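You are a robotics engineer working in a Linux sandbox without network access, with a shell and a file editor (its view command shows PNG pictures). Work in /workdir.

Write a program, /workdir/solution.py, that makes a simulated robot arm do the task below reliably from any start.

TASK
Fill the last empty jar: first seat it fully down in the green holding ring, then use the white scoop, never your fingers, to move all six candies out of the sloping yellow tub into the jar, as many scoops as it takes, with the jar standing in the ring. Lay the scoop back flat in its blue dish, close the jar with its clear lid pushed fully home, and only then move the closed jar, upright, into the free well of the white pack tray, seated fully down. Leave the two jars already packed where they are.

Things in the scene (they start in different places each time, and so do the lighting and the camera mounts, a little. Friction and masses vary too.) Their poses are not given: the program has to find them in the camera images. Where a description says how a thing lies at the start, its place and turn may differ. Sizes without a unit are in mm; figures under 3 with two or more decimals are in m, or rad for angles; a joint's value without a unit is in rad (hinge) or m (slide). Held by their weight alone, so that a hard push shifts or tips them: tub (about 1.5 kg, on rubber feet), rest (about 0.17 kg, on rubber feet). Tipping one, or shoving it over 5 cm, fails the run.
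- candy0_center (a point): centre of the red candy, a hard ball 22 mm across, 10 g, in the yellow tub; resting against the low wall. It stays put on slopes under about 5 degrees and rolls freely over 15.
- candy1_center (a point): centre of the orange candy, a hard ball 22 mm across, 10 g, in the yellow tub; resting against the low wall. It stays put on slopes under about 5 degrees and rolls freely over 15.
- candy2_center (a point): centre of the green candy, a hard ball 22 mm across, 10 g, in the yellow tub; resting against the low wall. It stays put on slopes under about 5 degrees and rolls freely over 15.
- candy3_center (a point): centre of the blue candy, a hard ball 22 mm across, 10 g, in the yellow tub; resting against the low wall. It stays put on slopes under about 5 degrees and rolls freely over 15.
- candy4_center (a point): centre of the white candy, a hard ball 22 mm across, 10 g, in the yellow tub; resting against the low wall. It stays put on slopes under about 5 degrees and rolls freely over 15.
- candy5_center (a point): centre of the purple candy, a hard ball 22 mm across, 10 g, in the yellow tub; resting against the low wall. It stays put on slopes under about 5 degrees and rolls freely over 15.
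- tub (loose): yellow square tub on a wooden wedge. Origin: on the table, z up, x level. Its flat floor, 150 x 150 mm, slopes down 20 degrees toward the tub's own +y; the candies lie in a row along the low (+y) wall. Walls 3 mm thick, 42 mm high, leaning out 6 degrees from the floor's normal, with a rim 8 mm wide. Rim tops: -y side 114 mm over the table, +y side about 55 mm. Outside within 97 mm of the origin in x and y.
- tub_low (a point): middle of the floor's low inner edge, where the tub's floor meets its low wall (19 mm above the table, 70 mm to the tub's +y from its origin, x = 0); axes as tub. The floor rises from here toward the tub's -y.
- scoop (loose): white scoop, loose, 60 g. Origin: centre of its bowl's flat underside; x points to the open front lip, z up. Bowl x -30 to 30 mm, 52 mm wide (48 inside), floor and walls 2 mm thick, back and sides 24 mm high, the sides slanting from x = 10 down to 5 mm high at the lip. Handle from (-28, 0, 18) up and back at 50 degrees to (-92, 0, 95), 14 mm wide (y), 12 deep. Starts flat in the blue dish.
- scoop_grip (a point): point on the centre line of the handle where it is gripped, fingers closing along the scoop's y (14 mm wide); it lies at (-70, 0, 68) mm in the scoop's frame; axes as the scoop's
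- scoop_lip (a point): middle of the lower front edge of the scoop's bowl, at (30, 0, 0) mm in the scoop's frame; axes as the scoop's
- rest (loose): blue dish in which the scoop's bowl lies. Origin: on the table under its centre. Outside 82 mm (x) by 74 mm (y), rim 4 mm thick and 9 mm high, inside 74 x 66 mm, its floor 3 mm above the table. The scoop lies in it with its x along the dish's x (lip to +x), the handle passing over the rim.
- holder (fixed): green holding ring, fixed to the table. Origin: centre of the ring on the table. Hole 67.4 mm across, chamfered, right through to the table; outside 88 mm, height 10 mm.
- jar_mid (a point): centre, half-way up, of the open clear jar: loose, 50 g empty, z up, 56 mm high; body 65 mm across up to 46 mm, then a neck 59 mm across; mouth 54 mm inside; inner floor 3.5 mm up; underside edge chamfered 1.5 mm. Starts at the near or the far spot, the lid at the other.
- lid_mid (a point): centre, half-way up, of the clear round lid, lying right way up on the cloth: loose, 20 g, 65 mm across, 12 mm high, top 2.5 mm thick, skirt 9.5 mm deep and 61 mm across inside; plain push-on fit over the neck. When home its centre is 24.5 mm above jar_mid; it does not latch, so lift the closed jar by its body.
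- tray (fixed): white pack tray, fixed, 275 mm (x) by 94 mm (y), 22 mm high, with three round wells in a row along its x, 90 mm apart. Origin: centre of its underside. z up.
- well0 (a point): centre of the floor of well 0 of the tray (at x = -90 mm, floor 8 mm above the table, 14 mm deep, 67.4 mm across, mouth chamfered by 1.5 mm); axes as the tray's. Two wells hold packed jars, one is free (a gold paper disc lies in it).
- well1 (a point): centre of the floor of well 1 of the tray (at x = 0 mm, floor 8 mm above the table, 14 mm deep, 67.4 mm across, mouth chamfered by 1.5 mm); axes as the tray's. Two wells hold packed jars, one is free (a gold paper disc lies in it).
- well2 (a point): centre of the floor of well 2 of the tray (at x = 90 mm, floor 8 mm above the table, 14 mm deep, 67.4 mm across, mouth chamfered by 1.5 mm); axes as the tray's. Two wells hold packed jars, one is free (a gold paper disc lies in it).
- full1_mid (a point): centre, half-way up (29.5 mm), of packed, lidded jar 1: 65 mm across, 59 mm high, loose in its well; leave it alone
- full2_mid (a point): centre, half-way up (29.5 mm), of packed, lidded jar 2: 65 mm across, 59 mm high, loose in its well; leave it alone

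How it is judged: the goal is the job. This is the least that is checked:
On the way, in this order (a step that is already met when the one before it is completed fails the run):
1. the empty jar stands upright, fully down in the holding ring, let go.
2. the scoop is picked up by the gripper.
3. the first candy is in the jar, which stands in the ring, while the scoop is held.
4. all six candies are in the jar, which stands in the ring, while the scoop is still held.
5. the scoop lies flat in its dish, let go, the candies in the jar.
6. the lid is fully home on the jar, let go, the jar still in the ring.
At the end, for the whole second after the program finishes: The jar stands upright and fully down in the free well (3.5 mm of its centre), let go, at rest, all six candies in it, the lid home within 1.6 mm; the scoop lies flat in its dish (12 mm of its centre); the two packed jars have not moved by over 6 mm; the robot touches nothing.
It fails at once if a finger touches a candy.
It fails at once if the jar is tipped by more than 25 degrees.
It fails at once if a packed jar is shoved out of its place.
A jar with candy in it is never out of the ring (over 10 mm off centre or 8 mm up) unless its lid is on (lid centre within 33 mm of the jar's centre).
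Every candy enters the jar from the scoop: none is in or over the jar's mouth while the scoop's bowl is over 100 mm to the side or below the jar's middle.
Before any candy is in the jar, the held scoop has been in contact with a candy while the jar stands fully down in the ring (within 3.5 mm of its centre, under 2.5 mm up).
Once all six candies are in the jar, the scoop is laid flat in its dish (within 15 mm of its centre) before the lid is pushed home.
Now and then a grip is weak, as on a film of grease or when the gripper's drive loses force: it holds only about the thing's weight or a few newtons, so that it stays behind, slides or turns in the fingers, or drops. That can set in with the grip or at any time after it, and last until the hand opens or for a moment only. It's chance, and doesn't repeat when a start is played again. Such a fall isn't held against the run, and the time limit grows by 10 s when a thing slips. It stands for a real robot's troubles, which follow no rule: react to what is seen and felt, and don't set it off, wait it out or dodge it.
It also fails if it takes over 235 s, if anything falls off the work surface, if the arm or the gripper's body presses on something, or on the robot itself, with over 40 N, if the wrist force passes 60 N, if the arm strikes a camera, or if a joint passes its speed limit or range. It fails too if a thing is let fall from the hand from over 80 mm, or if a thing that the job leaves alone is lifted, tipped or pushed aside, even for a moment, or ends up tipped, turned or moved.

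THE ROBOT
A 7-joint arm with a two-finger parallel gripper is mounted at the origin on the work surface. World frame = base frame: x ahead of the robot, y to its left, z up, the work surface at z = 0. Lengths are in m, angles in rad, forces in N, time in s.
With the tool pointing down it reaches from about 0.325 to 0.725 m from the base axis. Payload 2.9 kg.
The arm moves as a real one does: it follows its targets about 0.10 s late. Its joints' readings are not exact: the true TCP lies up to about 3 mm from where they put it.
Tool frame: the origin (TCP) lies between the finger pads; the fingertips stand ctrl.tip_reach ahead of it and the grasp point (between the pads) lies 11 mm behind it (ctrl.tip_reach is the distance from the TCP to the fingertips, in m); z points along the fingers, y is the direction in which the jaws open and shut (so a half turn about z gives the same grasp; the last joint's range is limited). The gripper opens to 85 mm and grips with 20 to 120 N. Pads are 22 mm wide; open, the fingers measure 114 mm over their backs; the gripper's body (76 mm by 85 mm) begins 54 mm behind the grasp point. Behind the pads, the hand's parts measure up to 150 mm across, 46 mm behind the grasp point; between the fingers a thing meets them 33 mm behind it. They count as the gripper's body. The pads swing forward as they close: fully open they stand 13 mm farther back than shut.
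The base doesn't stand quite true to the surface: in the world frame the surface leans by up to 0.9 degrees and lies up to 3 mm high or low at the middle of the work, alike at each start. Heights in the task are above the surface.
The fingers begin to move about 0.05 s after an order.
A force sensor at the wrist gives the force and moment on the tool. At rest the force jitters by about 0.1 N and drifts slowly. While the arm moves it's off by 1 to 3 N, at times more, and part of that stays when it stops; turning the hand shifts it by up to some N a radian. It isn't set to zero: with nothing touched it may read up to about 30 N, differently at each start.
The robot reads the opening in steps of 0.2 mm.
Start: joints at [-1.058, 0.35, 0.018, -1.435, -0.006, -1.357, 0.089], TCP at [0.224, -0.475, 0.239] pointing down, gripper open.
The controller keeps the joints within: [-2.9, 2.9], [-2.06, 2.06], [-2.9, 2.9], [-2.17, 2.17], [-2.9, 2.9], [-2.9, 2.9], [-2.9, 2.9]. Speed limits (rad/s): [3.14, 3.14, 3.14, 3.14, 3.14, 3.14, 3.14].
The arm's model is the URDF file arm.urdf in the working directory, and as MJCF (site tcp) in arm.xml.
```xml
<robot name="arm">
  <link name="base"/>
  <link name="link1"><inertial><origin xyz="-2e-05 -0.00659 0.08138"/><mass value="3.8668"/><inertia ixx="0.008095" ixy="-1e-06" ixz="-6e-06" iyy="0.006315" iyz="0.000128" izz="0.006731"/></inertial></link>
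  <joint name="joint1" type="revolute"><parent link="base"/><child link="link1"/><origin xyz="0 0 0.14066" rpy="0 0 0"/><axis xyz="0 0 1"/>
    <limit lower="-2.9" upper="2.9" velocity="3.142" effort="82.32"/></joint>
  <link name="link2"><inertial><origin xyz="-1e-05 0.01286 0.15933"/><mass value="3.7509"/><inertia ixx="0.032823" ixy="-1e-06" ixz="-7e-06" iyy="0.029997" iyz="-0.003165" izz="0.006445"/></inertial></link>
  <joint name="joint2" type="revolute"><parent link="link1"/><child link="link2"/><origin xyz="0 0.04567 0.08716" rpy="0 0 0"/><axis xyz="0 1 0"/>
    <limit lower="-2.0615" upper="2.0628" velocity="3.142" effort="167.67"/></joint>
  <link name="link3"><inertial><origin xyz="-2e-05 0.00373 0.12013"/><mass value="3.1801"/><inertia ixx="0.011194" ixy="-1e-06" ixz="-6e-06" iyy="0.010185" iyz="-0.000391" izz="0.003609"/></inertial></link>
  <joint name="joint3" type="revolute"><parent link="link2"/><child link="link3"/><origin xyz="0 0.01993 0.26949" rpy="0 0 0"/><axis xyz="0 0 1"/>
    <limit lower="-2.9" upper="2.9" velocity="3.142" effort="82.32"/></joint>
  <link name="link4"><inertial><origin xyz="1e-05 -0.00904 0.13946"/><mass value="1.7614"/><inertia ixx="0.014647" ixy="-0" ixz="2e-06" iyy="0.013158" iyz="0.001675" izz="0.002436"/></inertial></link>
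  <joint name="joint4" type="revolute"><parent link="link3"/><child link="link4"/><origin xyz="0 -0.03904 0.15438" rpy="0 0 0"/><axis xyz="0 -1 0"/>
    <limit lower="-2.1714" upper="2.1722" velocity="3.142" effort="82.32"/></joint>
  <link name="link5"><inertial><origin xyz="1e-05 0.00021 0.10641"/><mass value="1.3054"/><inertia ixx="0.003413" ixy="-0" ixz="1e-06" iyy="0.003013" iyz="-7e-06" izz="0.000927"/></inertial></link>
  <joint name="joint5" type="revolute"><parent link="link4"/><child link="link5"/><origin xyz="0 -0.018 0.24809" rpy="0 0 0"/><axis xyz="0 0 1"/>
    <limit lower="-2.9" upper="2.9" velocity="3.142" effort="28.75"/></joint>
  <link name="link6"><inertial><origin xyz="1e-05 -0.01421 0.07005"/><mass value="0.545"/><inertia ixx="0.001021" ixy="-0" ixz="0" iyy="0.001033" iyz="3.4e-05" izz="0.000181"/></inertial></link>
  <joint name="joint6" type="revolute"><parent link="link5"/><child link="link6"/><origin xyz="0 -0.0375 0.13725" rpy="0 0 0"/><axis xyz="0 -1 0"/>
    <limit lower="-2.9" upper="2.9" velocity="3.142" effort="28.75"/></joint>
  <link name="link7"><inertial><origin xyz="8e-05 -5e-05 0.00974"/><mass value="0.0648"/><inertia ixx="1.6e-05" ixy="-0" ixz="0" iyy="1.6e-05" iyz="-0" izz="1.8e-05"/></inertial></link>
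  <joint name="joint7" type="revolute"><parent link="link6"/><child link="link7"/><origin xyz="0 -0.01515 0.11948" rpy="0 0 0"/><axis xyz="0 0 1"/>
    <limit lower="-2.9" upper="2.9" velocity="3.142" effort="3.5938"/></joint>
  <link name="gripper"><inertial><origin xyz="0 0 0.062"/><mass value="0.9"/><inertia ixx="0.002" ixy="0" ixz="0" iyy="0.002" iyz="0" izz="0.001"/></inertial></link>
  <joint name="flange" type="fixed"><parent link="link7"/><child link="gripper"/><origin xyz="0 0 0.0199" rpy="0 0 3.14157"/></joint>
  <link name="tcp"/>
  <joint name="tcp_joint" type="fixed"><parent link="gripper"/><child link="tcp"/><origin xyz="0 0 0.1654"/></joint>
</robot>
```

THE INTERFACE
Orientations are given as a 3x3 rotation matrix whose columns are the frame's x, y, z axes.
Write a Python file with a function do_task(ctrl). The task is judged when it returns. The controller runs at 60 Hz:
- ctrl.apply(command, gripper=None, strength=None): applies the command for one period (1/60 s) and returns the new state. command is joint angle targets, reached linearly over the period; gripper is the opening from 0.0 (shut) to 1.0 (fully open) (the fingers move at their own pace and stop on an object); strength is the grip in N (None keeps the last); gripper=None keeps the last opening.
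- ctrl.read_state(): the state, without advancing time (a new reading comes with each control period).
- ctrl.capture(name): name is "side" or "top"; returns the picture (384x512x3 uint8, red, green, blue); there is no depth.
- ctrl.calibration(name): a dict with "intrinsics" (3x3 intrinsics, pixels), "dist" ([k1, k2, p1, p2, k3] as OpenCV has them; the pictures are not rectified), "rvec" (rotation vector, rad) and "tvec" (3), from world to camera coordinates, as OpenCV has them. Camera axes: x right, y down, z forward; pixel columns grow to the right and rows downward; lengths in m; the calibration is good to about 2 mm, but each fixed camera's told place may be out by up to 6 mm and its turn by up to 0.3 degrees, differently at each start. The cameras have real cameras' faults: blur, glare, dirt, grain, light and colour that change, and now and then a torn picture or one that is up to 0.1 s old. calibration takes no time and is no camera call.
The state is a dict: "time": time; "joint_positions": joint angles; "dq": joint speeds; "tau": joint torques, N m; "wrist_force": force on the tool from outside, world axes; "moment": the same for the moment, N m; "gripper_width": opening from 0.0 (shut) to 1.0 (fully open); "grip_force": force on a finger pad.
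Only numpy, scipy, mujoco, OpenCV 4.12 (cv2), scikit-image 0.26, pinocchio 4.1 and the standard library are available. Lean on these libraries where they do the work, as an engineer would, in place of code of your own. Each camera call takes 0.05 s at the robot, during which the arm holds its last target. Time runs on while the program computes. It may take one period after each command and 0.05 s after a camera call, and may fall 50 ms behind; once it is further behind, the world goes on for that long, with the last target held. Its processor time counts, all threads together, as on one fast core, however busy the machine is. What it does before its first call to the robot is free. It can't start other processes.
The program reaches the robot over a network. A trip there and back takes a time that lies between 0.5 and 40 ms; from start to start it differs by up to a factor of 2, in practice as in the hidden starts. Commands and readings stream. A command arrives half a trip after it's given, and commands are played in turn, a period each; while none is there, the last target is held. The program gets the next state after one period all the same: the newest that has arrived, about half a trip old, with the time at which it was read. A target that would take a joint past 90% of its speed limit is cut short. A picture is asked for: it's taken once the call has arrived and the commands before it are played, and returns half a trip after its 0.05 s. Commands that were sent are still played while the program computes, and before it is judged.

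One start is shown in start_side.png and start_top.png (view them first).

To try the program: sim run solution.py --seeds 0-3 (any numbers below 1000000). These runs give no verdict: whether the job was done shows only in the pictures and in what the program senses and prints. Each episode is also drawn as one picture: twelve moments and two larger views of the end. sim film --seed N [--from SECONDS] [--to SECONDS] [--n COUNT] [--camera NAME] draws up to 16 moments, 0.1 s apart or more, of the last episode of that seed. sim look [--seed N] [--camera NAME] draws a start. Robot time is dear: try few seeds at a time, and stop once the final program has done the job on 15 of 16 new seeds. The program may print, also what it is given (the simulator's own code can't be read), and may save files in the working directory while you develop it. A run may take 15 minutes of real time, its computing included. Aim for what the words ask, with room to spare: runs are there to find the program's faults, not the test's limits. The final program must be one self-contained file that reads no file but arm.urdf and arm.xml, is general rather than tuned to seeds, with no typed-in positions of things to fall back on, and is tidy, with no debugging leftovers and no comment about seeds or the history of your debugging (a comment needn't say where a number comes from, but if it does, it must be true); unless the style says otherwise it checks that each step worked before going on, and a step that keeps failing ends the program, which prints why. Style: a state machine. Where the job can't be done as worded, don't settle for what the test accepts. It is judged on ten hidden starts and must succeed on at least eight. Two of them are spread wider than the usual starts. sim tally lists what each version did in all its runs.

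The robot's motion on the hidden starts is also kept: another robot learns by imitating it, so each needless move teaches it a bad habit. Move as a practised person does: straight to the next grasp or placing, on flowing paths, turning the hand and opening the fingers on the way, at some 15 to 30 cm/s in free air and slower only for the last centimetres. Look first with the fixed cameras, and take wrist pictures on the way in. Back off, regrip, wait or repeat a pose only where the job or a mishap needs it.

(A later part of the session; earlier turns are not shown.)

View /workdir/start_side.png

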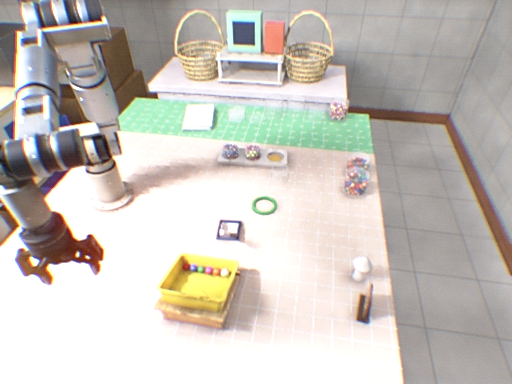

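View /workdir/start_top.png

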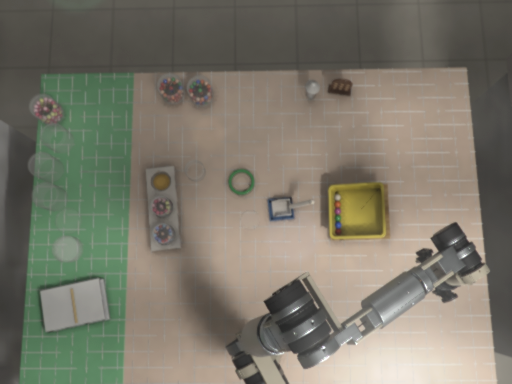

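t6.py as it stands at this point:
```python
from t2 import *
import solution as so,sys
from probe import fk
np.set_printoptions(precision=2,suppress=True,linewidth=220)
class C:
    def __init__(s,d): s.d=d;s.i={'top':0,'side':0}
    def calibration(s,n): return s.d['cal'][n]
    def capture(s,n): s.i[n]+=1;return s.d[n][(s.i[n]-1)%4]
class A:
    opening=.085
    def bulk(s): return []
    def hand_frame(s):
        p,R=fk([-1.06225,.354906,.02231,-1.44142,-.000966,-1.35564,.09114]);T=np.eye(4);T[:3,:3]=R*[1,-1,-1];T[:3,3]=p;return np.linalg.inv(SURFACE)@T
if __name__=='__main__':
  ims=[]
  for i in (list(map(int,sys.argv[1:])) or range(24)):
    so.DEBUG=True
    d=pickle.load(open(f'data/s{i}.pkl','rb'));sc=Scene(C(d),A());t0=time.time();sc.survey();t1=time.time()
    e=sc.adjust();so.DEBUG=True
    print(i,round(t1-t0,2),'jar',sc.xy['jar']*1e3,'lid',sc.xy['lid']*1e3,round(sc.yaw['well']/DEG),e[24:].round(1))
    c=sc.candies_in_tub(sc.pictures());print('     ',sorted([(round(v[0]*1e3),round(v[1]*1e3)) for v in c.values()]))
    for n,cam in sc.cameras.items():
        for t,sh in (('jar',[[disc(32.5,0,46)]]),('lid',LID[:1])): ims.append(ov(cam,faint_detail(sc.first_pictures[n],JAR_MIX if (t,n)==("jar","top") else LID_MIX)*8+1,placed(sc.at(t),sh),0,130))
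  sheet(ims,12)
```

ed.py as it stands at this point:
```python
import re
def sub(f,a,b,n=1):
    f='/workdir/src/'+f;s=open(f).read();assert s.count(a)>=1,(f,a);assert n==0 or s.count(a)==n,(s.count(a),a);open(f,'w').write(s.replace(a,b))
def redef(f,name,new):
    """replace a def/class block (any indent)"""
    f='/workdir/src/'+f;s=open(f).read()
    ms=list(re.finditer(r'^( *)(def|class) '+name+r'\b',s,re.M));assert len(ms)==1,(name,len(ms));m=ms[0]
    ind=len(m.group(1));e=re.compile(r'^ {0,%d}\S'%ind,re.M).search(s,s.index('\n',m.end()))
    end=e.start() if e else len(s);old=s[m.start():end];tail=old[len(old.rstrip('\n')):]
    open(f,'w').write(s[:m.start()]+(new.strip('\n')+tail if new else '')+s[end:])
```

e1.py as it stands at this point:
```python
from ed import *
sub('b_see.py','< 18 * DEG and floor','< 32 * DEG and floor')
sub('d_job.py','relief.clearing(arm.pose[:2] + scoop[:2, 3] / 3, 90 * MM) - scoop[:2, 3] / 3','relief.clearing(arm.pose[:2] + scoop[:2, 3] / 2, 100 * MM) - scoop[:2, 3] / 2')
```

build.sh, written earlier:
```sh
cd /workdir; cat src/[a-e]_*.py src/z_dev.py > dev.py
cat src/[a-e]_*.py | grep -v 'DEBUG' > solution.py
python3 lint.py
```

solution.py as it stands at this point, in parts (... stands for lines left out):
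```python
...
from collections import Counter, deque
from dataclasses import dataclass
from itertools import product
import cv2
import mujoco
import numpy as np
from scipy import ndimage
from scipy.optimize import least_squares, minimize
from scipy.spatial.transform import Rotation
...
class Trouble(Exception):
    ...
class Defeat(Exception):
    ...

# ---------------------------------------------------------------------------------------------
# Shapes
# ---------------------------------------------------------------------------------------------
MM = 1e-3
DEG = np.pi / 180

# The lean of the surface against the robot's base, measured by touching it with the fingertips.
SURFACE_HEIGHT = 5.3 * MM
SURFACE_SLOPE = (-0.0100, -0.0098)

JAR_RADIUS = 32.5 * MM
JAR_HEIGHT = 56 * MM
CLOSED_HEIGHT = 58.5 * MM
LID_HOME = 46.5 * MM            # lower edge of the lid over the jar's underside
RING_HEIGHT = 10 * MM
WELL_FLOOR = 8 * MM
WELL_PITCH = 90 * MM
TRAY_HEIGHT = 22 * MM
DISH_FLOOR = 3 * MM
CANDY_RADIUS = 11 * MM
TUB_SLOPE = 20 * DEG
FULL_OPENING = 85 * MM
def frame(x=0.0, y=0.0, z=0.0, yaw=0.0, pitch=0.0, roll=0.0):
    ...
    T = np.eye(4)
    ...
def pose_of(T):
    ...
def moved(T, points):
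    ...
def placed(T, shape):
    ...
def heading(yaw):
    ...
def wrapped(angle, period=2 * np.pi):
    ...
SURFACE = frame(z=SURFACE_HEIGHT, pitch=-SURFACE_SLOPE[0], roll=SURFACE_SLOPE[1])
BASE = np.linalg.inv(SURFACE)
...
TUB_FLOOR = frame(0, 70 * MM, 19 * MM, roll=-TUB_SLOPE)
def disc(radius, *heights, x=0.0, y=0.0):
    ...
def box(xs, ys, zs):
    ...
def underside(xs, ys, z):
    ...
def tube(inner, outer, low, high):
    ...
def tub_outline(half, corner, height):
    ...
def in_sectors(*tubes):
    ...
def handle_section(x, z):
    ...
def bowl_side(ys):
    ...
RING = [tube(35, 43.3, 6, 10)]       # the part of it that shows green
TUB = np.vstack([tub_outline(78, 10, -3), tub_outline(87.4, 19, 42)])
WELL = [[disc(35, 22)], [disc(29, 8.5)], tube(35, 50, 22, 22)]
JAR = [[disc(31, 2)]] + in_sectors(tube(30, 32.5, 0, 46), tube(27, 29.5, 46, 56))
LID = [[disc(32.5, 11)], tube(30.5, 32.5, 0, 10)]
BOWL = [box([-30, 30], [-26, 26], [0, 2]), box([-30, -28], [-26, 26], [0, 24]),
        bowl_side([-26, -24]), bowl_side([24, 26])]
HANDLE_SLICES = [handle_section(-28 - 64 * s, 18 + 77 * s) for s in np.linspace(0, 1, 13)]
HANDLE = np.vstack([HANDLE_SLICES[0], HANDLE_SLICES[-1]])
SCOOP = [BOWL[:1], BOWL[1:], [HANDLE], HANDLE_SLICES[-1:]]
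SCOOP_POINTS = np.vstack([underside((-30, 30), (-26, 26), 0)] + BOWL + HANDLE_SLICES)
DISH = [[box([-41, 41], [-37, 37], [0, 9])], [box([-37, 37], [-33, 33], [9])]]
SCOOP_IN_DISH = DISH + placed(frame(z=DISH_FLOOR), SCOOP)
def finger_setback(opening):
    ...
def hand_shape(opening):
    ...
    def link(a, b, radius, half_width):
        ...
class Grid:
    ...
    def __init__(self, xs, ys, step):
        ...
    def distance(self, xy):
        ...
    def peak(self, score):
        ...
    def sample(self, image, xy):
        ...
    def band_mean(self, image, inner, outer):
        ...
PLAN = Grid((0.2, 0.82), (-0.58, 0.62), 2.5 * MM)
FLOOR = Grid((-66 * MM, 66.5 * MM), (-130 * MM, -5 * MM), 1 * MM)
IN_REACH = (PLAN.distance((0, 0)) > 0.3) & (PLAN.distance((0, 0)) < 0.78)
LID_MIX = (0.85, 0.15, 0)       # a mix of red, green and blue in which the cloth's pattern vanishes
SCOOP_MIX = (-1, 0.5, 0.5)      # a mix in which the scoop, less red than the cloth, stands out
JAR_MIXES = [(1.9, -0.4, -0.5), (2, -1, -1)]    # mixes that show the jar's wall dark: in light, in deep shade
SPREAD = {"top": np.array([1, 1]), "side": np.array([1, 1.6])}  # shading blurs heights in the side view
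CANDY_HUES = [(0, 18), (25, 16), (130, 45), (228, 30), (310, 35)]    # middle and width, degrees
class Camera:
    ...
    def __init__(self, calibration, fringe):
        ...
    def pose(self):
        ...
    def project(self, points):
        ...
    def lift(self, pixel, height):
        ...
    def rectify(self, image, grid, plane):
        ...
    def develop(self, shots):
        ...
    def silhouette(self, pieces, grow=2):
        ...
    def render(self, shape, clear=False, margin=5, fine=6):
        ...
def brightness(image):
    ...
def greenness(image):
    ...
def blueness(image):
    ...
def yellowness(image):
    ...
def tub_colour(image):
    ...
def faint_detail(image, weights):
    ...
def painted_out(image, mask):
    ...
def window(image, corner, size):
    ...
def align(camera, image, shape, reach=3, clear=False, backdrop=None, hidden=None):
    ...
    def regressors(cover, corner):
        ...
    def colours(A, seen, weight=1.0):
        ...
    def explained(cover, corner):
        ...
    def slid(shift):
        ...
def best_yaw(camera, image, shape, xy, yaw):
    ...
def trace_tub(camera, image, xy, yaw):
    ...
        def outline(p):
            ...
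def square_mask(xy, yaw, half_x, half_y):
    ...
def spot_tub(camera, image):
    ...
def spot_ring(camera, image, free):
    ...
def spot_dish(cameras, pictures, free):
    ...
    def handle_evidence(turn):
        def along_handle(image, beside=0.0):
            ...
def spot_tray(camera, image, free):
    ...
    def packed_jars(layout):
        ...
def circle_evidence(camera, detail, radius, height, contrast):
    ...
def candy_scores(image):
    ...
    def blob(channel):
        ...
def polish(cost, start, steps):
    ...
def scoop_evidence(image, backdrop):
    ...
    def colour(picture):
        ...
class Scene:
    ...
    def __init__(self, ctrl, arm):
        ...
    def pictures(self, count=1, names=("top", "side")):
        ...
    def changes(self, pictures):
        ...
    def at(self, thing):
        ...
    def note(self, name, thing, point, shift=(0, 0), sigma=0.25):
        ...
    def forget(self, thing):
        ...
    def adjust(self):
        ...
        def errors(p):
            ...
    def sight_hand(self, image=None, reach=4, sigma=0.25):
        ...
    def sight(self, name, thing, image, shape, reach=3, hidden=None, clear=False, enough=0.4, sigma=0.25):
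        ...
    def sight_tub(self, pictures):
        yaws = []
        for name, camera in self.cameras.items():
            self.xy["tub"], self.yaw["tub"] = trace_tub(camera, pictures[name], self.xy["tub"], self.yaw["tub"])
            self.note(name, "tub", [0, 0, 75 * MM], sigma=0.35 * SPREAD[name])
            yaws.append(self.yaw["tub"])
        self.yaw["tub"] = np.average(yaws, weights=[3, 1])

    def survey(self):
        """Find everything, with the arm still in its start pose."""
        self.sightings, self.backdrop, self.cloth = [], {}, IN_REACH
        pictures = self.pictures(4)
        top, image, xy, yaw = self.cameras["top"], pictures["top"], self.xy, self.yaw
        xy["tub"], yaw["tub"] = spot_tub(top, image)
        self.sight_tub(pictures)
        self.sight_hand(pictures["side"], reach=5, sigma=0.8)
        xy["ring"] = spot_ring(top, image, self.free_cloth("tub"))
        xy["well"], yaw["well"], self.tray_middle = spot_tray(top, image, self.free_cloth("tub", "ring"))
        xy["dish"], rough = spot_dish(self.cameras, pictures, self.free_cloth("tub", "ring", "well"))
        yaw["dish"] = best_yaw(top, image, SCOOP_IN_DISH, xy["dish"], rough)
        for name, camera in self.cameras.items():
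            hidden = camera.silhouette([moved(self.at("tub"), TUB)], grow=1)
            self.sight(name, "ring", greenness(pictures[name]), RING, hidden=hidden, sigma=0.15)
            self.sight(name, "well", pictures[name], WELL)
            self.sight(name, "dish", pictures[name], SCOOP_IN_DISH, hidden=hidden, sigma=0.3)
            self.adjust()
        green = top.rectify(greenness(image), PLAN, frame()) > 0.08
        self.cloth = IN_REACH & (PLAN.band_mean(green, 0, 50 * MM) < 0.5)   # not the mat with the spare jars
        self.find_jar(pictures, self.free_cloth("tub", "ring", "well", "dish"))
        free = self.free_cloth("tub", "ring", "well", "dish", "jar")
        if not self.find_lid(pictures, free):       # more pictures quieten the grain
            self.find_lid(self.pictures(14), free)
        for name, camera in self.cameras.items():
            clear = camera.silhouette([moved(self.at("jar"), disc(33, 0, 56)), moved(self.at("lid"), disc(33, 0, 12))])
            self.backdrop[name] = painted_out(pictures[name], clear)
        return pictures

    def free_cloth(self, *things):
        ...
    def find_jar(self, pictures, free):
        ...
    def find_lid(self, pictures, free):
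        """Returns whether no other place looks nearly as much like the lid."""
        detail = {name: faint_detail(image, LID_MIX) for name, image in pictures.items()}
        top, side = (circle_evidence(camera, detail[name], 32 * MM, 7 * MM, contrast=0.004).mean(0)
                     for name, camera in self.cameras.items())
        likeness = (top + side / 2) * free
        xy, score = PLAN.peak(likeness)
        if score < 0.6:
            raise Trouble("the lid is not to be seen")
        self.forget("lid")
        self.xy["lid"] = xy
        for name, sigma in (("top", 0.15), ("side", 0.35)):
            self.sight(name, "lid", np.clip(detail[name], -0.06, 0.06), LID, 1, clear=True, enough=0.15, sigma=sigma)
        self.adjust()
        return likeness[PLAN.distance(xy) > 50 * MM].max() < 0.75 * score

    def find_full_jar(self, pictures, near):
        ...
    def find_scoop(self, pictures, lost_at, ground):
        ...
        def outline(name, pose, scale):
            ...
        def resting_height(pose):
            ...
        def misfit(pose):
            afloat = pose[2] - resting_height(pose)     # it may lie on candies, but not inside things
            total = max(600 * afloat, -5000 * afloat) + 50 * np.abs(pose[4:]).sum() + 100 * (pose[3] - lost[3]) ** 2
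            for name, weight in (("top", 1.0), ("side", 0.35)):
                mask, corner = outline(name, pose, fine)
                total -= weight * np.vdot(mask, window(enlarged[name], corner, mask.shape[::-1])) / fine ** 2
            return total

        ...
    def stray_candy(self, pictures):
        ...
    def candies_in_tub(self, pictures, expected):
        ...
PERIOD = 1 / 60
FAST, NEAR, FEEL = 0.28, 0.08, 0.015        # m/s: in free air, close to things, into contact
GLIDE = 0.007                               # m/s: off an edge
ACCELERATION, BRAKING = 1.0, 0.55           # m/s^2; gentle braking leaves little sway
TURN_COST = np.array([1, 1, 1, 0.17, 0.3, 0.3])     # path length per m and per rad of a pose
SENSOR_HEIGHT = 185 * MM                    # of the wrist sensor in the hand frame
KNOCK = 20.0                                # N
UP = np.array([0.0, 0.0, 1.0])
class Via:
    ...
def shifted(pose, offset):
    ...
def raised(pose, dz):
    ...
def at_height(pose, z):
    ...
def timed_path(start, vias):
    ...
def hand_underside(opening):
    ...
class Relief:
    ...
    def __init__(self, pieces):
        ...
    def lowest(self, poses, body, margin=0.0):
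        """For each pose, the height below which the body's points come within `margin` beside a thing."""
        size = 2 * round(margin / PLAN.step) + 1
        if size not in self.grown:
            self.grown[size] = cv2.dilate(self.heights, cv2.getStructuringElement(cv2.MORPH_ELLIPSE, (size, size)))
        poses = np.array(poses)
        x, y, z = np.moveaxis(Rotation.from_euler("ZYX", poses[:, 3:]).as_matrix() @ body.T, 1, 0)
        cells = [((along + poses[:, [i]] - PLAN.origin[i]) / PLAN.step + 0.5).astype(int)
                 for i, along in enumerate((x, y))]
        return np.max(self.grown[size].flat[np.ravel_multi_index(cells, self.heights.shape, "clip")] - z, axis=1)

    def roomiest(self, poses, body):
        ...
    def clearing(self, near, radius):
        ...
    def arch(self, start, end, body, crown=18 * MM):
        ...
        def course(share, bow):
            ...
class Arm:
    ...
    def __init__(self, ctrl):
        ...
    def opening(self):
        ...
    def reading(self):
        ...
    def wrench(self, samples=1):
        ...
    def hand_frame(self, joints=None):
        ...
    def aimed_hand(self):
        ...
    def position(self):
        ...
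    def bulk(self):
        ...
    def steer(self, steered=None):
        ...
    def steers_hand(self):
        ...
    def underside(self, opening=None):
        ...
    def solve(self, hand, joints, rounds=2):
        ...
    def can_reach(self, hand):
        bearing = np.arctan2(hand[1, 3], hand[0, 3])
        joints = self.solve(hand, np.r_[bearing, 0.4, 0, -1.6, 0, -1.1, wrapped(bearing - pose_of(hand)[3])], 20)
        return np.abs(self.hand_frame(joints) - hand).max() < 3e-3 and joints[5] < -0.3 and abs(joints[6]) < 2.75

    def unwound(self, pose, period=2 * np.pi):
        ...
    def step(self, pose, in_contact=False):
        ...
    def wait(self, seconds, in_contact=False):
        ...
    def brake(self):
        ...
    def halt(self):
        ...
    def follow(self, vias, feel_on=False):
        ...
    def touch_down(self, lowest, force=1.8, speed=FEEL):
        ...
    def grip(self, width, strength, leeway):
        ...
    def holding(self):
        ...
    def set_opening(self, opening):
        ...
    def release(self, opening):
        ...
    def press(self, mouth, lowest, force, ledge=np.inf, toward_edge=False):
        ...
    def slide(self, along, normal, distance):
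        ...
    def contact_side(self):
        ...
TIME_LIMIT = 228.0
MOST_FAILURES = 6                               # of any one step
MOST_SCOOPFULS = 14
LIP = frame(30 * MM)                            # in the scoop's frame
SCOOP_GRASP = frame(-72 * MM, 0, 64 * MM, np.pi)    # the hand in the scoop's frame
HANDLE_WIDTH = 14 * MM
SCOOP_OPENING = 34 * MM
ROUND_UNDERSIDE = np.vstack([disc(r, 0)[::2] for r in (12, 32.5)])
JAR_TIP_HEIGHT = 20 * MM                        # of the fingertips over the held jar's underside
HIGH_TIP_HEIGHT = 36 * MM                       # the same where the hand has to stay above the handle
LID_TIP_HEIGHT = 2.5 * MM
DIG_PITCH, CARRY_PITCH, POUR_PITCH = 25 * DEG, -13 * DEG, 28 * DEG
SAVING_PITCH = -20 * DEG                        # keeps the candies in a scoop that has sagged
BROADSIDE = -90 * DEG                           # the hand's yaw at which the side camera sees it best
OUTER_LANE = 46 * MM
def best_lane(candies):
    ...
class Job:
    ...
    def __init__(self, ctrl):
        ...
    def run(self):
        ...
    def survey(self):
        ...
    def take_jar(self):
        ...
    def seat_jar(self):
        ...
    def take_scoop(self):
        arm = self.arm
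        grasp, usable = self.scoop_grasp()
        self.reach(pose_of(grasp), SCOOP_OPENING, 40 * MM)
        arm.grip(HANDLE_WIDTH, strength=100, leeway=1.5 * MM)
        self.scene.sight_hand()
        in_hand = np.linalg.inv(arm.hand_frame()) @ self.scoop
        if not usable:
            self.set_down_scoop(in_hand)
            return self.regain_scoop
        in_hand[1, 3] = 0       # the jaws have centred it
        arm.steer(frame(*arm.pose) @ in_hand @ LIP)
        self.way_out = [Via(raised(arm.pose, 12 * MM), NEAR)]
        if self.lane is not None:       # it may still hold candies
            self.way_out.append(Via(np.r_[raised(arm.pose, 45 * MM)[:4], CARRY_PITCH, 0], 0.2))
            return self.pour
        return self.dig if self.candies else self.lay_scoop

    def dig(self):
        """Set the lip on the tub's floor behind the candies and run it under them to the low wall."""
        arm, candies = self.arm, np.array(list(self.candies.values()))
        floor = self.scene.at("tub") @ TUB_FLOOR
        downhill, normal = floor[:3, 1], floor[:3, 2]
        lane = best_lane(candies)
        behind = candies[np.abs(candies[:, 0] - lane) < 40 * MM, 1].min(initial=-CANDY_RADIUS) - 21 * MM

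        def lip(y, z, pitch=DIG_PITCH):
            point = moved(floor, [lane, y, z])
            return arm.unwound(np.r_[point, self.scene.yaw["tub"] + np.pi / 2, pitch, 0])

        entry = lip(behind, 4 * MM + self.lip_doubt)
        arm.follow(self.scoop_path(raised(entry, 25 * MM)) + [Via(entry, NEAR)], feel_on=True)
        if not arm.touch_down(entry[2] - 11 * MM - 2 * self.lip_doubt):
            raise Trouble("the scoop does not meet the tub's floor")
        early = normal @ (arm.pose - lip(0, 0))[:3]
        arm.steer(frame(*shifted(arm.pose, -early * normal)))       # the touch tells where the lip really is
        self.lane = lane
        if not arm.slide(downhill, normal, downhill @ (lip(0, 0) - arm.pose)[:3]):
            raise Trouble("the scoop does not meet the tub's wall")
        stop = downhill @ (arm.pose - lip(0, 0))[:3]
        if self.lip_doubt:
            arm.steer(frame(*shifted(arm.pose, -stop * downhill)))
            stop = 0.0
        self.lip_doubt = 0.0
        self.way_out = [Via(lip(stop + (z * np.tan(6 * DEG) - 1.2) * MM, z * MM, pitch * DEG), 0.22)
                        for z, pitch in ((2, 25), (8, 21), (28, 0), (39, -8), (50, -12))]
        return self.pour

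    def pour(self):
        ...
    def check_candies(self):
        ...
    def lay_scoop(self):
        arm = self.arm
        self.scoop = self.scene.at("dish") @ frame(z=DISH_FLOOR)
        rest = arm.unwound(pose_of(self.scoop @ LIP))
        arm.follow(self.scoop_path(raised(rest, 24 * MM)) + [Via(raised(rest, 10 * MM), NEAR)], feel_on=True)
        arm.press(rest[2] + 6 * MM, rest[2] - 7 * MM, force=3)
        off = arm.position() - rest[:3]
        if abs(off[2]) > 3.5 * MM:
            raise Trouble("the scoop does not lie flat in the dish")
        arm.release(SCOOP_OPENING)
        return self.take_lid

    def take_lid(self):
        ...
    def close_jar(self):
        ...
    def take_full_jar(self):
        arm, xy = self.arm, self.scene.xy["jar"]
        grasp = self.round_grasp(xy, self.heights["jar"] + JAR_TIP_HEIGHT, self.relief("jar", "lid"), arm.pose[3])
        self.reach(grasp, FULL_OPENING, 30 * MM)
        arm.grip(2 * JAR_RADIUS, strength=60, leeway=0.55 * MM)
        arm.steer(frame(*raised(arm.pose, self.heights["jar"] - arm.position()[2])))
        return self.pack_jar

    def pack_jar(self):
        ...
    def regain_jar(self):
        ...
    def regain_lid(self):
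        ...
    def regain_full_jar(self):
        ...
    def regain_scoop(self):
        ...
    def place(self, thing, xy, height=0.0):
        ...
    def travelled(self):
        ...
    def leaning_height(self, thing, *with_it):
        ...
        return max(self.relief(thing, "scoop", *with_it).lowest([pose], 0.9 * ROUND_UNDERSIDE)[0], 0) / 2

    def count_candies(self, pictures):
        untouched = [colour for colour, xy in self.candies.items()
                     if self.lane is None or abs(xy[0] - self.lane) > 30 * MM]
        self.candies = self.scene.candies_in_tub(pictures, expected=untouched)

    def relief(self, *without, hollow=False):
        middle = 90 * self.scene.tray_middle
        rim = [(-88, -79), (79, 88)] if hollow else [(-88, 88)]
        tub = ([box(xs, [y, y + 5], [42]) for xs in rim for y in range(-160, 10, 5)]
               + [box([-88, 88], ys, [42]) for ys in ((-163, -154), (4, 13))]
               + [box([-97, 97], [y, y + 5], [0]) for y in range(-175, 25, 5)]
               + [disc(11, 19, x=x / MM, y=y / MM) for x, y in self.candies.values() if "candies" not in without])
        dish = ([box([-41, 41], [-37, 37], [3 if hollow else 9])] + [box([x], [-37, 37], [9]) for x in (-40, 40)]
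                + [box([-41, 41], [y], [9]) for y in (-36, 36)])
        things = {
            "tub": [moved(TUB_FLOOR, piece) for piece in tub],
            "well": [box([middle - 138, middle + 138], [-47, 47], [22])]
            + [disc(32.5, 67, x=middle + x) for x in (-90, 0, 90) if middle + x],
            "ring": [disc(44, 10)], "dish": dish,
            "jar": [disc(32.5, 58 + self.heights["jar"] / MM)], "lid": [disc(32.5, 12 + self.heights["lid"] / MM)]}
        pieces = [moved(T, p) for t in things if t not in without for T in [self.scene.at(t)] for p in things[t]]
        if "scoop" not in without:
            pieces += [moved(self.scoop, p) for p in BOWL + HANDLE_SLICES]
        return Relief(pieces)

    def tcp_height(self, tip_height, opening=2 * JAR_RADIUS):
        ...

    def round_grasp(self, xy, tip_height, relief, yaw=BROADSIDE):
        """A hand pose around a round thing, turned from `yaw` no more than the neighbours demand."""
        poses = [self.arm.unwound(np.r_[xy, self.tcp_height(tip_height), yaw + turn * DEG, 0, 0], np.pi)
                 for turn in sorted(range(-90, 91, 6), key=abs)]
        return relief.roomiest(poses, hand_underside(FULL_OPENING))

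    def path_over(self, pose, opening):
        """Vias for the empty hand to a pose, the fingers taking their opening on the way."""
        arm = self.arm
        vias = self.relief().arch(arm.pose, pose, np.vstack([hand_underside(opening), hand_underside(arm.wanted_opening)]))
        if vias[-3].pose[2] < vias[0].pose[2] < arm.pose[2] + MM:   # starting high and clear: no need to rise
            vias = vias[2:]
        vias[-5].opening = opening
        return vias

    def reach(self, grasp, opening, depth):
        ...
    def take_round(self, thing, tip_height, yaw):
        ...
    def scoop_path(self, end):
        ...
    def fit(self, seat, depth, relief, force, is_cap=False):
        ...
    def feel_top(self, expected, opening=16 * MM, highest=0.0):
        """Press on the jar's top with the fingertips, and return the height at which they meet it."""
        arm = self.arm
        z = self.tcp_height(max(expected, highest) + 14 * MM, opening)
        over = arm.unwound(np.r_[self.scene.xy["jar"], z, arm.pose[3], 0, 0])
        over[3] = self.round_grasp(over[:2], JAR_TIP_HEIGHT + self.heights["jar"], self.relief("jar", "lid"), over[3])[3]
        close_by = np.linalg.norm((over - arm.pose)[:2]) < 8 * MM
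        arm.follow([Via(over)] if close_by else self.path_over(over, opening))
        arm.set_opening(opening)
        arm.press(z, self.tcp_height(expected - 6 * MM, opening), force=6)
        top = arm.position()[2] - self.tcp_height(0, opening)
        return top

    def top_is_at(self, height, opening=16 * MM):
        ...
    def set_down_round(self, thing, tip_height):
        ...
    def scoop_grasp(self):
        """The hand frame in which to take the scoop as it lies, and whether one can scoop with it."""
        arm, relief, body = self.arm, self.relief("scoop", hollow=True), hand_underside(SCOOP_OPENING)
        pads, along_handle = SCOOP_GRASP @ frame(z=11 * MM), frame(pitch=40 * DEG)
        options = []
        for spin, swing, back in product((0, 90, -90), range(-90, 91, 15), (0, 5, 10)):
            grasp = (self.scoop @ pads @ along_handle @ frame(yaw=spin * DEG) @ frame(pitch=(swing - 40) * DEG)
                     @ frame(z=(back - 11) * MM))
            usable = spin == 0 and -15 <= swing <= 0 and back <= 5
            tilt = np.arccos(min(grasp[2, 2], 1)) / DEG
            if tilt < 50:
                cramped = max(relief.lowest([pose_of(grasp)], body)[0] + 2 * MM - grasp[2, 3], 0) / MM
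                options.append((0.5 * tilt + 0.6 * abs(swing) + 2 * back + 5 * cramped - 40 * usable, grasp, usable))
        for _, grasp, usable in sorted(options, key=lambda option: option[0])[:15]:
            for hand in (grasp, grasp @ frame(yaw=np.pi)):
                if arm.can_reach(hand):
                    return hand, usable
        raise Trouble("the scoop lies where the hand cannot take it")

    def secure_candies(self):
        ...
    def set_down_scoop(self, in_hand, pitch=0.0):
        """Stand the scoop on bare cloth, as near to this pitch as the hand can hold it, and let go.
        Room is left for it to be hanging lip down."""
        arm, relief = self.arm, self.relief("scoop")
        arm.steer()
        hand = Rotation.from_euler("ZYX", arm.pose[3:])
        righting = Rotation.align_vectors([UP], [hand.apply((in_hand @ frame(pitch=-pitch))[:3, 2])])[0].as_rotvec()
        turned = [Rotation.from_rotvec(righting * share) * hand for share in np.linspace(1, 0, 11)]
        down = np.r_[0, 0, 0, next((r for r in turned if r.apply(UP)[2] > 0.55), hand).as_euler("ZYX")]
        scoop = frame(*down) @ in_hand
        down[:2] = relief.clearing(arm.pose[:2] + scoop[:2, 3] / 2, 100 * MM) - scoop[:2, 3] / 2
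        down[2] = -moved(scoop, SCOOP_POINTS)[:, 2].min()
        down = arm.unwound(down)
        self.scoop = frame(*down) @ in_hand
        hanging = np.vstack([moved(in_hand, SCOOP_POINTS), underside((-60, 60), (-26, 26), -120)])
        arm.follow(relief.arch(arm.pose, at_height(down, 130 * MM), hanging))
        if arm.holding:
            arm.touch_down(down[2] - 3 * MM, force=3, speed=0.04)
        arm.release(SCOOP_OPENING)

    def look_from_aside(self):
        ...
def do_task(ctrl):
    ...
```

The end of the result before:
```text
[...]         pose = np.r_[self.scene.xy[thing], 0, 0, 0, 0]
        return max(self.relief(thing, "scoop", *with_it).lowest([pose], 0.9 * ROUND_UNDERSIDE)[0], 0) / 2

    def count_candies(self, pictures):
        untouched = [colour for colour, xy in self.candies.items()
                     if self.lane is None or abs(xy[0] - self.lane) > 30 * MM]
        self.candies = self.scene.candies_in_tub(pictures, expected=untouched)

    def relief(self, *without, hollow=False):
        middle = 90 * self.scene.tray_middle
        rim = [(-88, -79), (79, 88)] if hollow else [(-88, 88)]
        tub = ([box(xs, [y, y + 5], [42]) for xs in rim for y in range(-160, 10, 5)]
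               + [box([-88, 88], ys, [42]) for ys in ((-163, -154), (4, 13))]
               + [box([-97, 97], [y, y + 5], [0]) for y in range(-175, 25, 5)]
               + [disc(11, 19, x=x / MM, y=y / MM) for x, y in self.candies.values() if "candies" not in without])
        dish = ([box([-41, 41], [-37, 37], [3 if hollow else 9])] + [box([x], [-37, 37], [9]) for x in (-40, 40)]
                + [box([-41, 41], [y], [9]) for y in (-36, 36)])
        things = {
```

```bash
cd /workdir && export OMP_NUM_THREADS=1 OPENBLAS_NUM_THREADS=1; cat > t20.py <<'E'
from t6 import *
from multiprocessing import Pool
st=pickle.load(open('data/r40.pkl','rb'))['shots'][0][1]
C.read_state=lambda s:st;C.tip_reach=.008
def f(i):
    d=pickle.load(open(f'data/s{i}.pkl','rb'));j=Job(C(d));j.survey();sc=j.scene;a=j.arm;P=sc.pictures()
    yaw=np.pi/2+sc.yaw['tub']/2;H=frame(*sc.xy['ring']-.014*heading(yaw),.061,yaw,POUR_PITCH)@np.linalg.inv(LIP)@SCOOP_GRASP
    b=np.arctan2(H[1,3],H[0,3]);q=a.solve(H,np.r_[b,.4,0,-1.6,0,-1.1,wrapped(b-pose_of(H)[3])],60);a.state=dict(st,joint_positions=q,gripper_width=.14)
    n1=len(sc.candies_in_tub(P,range(6)));n2=len(sc.candies_in_tub(P,[]))
    F=sc.at('tub')@TUB_FLOOR;err=0;q6=-9
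    for lane in (-.046,.046):
        for z,p in ((0,25),(.05,-13)):
            H=frame(*moved(F,[lane,-.03*(z==0),z]),sc.yaw['tub']+np.pi/2,p*DEG)@np.linalg.inv(LIP)@SCOOP_GRASP;q=a.solve(H,q,40);err=max(err,np.abs(a.hand_frame(q)-H).max());q6=max(q6,q[5])
    return i,n1,n2,round(err*1e3,1),round(q6,2)
with Pool(4) as p:
    for r in p.map(f,range(72)):
        if r[1]<6 or r[2]<6 or r[3]>.5 or r[4]>-.5:print(*r)
E
python3 t20.py
```

```text
10 6 5 0.0 -0.91
11 6 5 0.0 -0.78
40 6 6 4.7 -0.92
60 6 6 19.0 -0.78
62 6 5 0.0 -0.94
68 6 4 0.0 -1.12
71 6 2 0.0 -0.99
```

```bash
cd /workdir && export OMP_NUM_THREADS=1 OPENBLAS_NUM_THREADS=1; cat > e1.py <<'E'
from ed import *
f='b_see.py'
sub(f,'''        for name, camera in self.cameras.items():
            clear = camera.silhouette([moved(self.at("jar"), disc(33, 0, 56)), moved(self.at("lid"), disc(33, 0, 12))])
            self.backdrop[name] = painted_out(pictures[name], clear)
''','''        clear_things = [moved(self.at("jar"), disc(33, 0, 56)), moved(self.at("lid"), disc(33, 0, 12))]
        for name, camera in self.cameras.items():
            self.backdrop[name] = painted_out(pictures[name], camera.silhouette(clear_things))
''')
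sub(f,'''            self.sight(name, "lid", np.clip(detail[name], -0.06, 0.06), LID, 1, clear=True, enough=0.15, sigma=sigma)
''','''            faint = np.clip(detail[name], -0.06, 0.06)
            self.sight(name, "lid", faint, LID, 1, clear=True, enough=0.15, sigma=sigma)
''')
sub(f,'''            total = max(600 * afloat, -5000 * afloat) + 50''','''            total = max(600 * afloat, -5000 * afloat)
            total += 50''')
f='c_move.py'
sub(f,'''            self.grown[size] = cv2.dilate(self.heights, cv2.getStructuringElement(cv2.MORPH_ELLIPSE, (size, size)))
''','''            brush = cv2.getStructuringElement(cv2.MORPH_ELLIPSE, (size, size))
            self.grown[size] = cv2.dilate(self.heights, brush)
''')
sub(f,'''        return np.max(self.grown[size].flat[np.ravel_multi_index(cells, self.heights.shape, "clip")] - z, axis=1)
''','''        below = self.grown[size].flat[np.ravel_multi_index(cells, self.heights.shape, "clip")]
        return np.max(below - z, axis=1)
''')
sub(f,'''        joints = self.solve(hand, np.r_[bearing, 0.4, 0, -1.6, 0, -1.1, wrapped(bearing - pose_of(hand)[3])], 20)
        return np.abs(self.hand_frame(joints) - hand).max() < 3e-3 and joints[5] < -0.3 and abs(joints[6]) < 2.75
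''','''        elbow_up = np.r_[bearing, 0.4, 0, -1.6, 0, -1.1, wrapped(bearing - pose_of(hand)[3])]
        joints = self.solve(hand, elbow_up, rounds=20)
        wrist_at_ease = joints[5] < -0.3 and abs(joints[6]) < 2.75
        return wrist_at_ease and np.abs(self.hand_frame(joints) - hand).max() < 3e-3
''')
f='d_job.py'
sub(f,'''        grasp = self.round_grasp(xy, self.heights["jar"] + JAR_TIP_HEIGHT, self.relief("jar", "lid"), arm.pose[3])
''','''        grasp = self.jar_grasp()
''')
sub(f,'''        arm, xy = self.arm, self.scene.xy["jar"]
''','''        arm = self.arm
''')
sub(f,'''        over = arm.unwound(np.r_[self.scene.xy["jar"], z, arm.pose[3], 0, 0])
        over[3] = self.round_grasp(over[:2], JAR_TIP_HEIGHT + self.heights["jar"], self.relief("jar", "lid"), over[3])[3]
''','''        over = at_height(self.jar_grasp(), z)
''')
sub(f,'''    def path_over(self''','''    def jar_grasp(self):
        """The nearest hand pose around the jar's body, as the jar now stands."""
        tip_height = self.heights["jar"] + JAR_TIP_HEIGHT
        return self.round_grasp(self.scene.xy["jar"], tip_height, self.relief("jar", "lid"), self.arm.pose[3])

    def path_over(self''')
sub(f,'''        vias = self.relief().arch(arm.pose, pose, np.vstack([hand_underside(opening), hand_underside(arm.wanted_opening)]))
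''','''        body = np.vstack([hand_underside(opening), hand_underside(arm.wanted_opening)])
        vias = self.relief().arch(arm.pose, pose, body)
''')
sub(f,'''    def relief(self, *without, hollow=False):
''','''    def relief(self, *without, hollow=False):
        """The height map of all things but those named. Unless `hollow`, tub and dish count as full."""
''')
sub(f,'''        dish = ([box([-41, 41], [-37, 37], [3 if hollow else 9])] + [box([x], [-37, 37], [9]) for x in (-40, 40)]
''','''        dish = ([box([-41, 41], [-37, 37], [3 if hollow else 9])]
                + [box([x], [-37, 37], [9]) for x in (-40, 40)]
''')
sub(f,'''range(-175, 25, 5)]
               + [disc(11, 19, x=x / MM, y=y / MM) for x, y in self.candies.values() if "candies" not in without])
''','''range(-175, 25, 5)])
        if "candies" not in without:
            tub += [disc(11, 19, x=x / MM, y=y / MM) for x, y in self.candies.values()]
''')
sub(f,'''            "ring": [disc(44, 10)], "dish": dish,
            "jar": [disc(32.5, 58 + self.heights["jar"] / MM)], "lid": [disc(32.5, 12 + self.heights["lid"] / MM)]}
        pieces = [moved(T, p) for t in things if t not in without for T in [self.scene.at(t)] for p in things[t]]
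''','''            "ring": [disc(44, 10)],
            "dish": dish,
            "jar": [disc(32.5, 58 + self.heights["jar"] / MM)],
            "lid": [disc(32.5, 12 + self.heights["lid"] / MM)]}
        pieces = []
        for thing in things.keys() - set(without):
            pieces += placed(self.scene.at(thing), [things[thing]])[0]
''')
sub(f,'''        righting = Rotation.align_vectors([UP], [hand.apply((in_hand @ frame(pitch=-pitch))[:3, 2])])[0].as_rotvec()
''','''        to_be_up = hand.apply((in_hand @ frame(pitch=-pitch))[:3, 2])
        righting = Rotation.align_vectors([UP], [to_be_up])[0].as_rotvec()
''')
sub(f,'''                options.append((0.5 * tilt + 0.6 * abs(swing) + 2 * back + 5 * cramped - 40 * usable, grasp, usable))
''','''                cost = 0.5 * tilt + 0.6 * abs(swing) + 2 * back + 5 * cramped - 40 * usable
                options.append((cost, grasp, usable))
''')
sub(f,'''        off = arm.position() - rest[:3]
        if DEBUG: print("   laid", off / MM)
        if abs(off[2]) > 3.5 * MM:''','''        if abs(arm.position()[2] - rest[2]) > 3.5 * MM:''')
sub(f,'''        if self.lip_doubt:
            arm.steer(frame(*shifted(arm.pose, -stop * downhill)))
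            stop = 0.0
        self.lip_doubt = 0.0
''','''        if self.lip_doubt:      # then the wall's place is better known than the lip's
            arm.steer(frame(*shifted(arm.pose, -stop * downhill)))
            stop = self.lip_doubt = 0.0
''')
sub('a_base.py','''# The lean of the surface against the robot's base, measured by touching it with the fingertips.
''','''# The lean of the surface against the robot's base, measured by touching it with the fingertips.
''')
E
python3 e1.py && sh build.sh && python3 -m py_compile solution.py && md5sum solution.py && sim run solution.py --seeds 2000-2007 > final1.txt; grep -v ' s  \(survey\|take_\|seat_\|dig\|pour\|check\|lay_\|close_\|pack_\)\|printed' final1.txt | sed 's/(forces smoothed.*limit)//'; grep -c ' dig' final1.txt
```

```text
961aba4f351529d2e494a8af0d975743  solution.py
seed 2000: ran (58.76 s, 0.92 s of it while the program computed)
  peaks : {'wrist_N': 9.78, 'joint_speed': 0.36}
    Done: the jar is filled, closed and packed.
seed 2001: ran (59.94 s, 1.2 s of it while the program computed)
  peaks : {'wrist_N': 11.1, 'joint_speed': 0.36}
             the grip is slipping
      5.8 s  regain_jar
             the grip is slipping
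     47.0 s  regain_lid
    Done: the jar is filled, closed and packed.
seed 2002: ran (55.35 s, 2.19 s of it while the program computed)
  peaks : {'wrist_N': 10.6, 'joint_speed': 0.36}
    Done: the jar is filled, closed and packed.
seed 2003: ran (61.87 s, 0.92 s of it while the program computed)
  peaks : {'wrist_N': 17.82, 'joint_speed': 0.35}
             the grip is slipping
     52.6 s  regain_full_jar
    Done: the jar is filled, closed and packed.
seed 2004: ran (56.4 s, 0.92 s of it while the program computed)
  peaks : {'wrist_N': 11.53, 'joint_speed': 0.42}
    Done: the jar is filled, closed and packed.
seed 2005: ran (57.93 s, 1.48 s of it while the program computed)
  peaks : {'wrist_N': 11.39, 'joint_speed': 0.69}
    Done: the jar is filled, closed and packed.
seed 2006: ran (67.56 s, 2.12 s of it while the program computed)
  peaks : {'wrist_N': 18.2, 'joint_speed': 0.34}
             the grip is slipping
     11.3 s  regain_scoop
             the grip is slipping
     13.2 s  regain_scoop
    Done: the jar is filled, closed and packed.
seed 2007: ran (55.75 s, 1.26 s of it while the program computed)
  peaks : {'wrist_N': 12.5, 'joint_speed': 0.28}
    Done: the jar is filled, closed and packed.
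seed 2000 drawn, picture: /workdir/pics/film_143_2000.png
seed 2001 drawn, picture: /workdir/pics/film_143_2001.png
seed 2002 drawn, picture: /workdir/pics/film_143_2002.png
seed 2003 drawn, picture: /workdir/pics/film_143_2003.png
seed 2004 drawn, picture: /workdir/pics/film_143_2004.png
seed 2005 drawn, picture: /workdir/pics/film_143_2005.png
seed 2006 drawn, picture: /workdir/pics/film_143_2006.png
seed 2007 drawn, picture: /workdir/pics/film_143_2007.png
8 run
26
```

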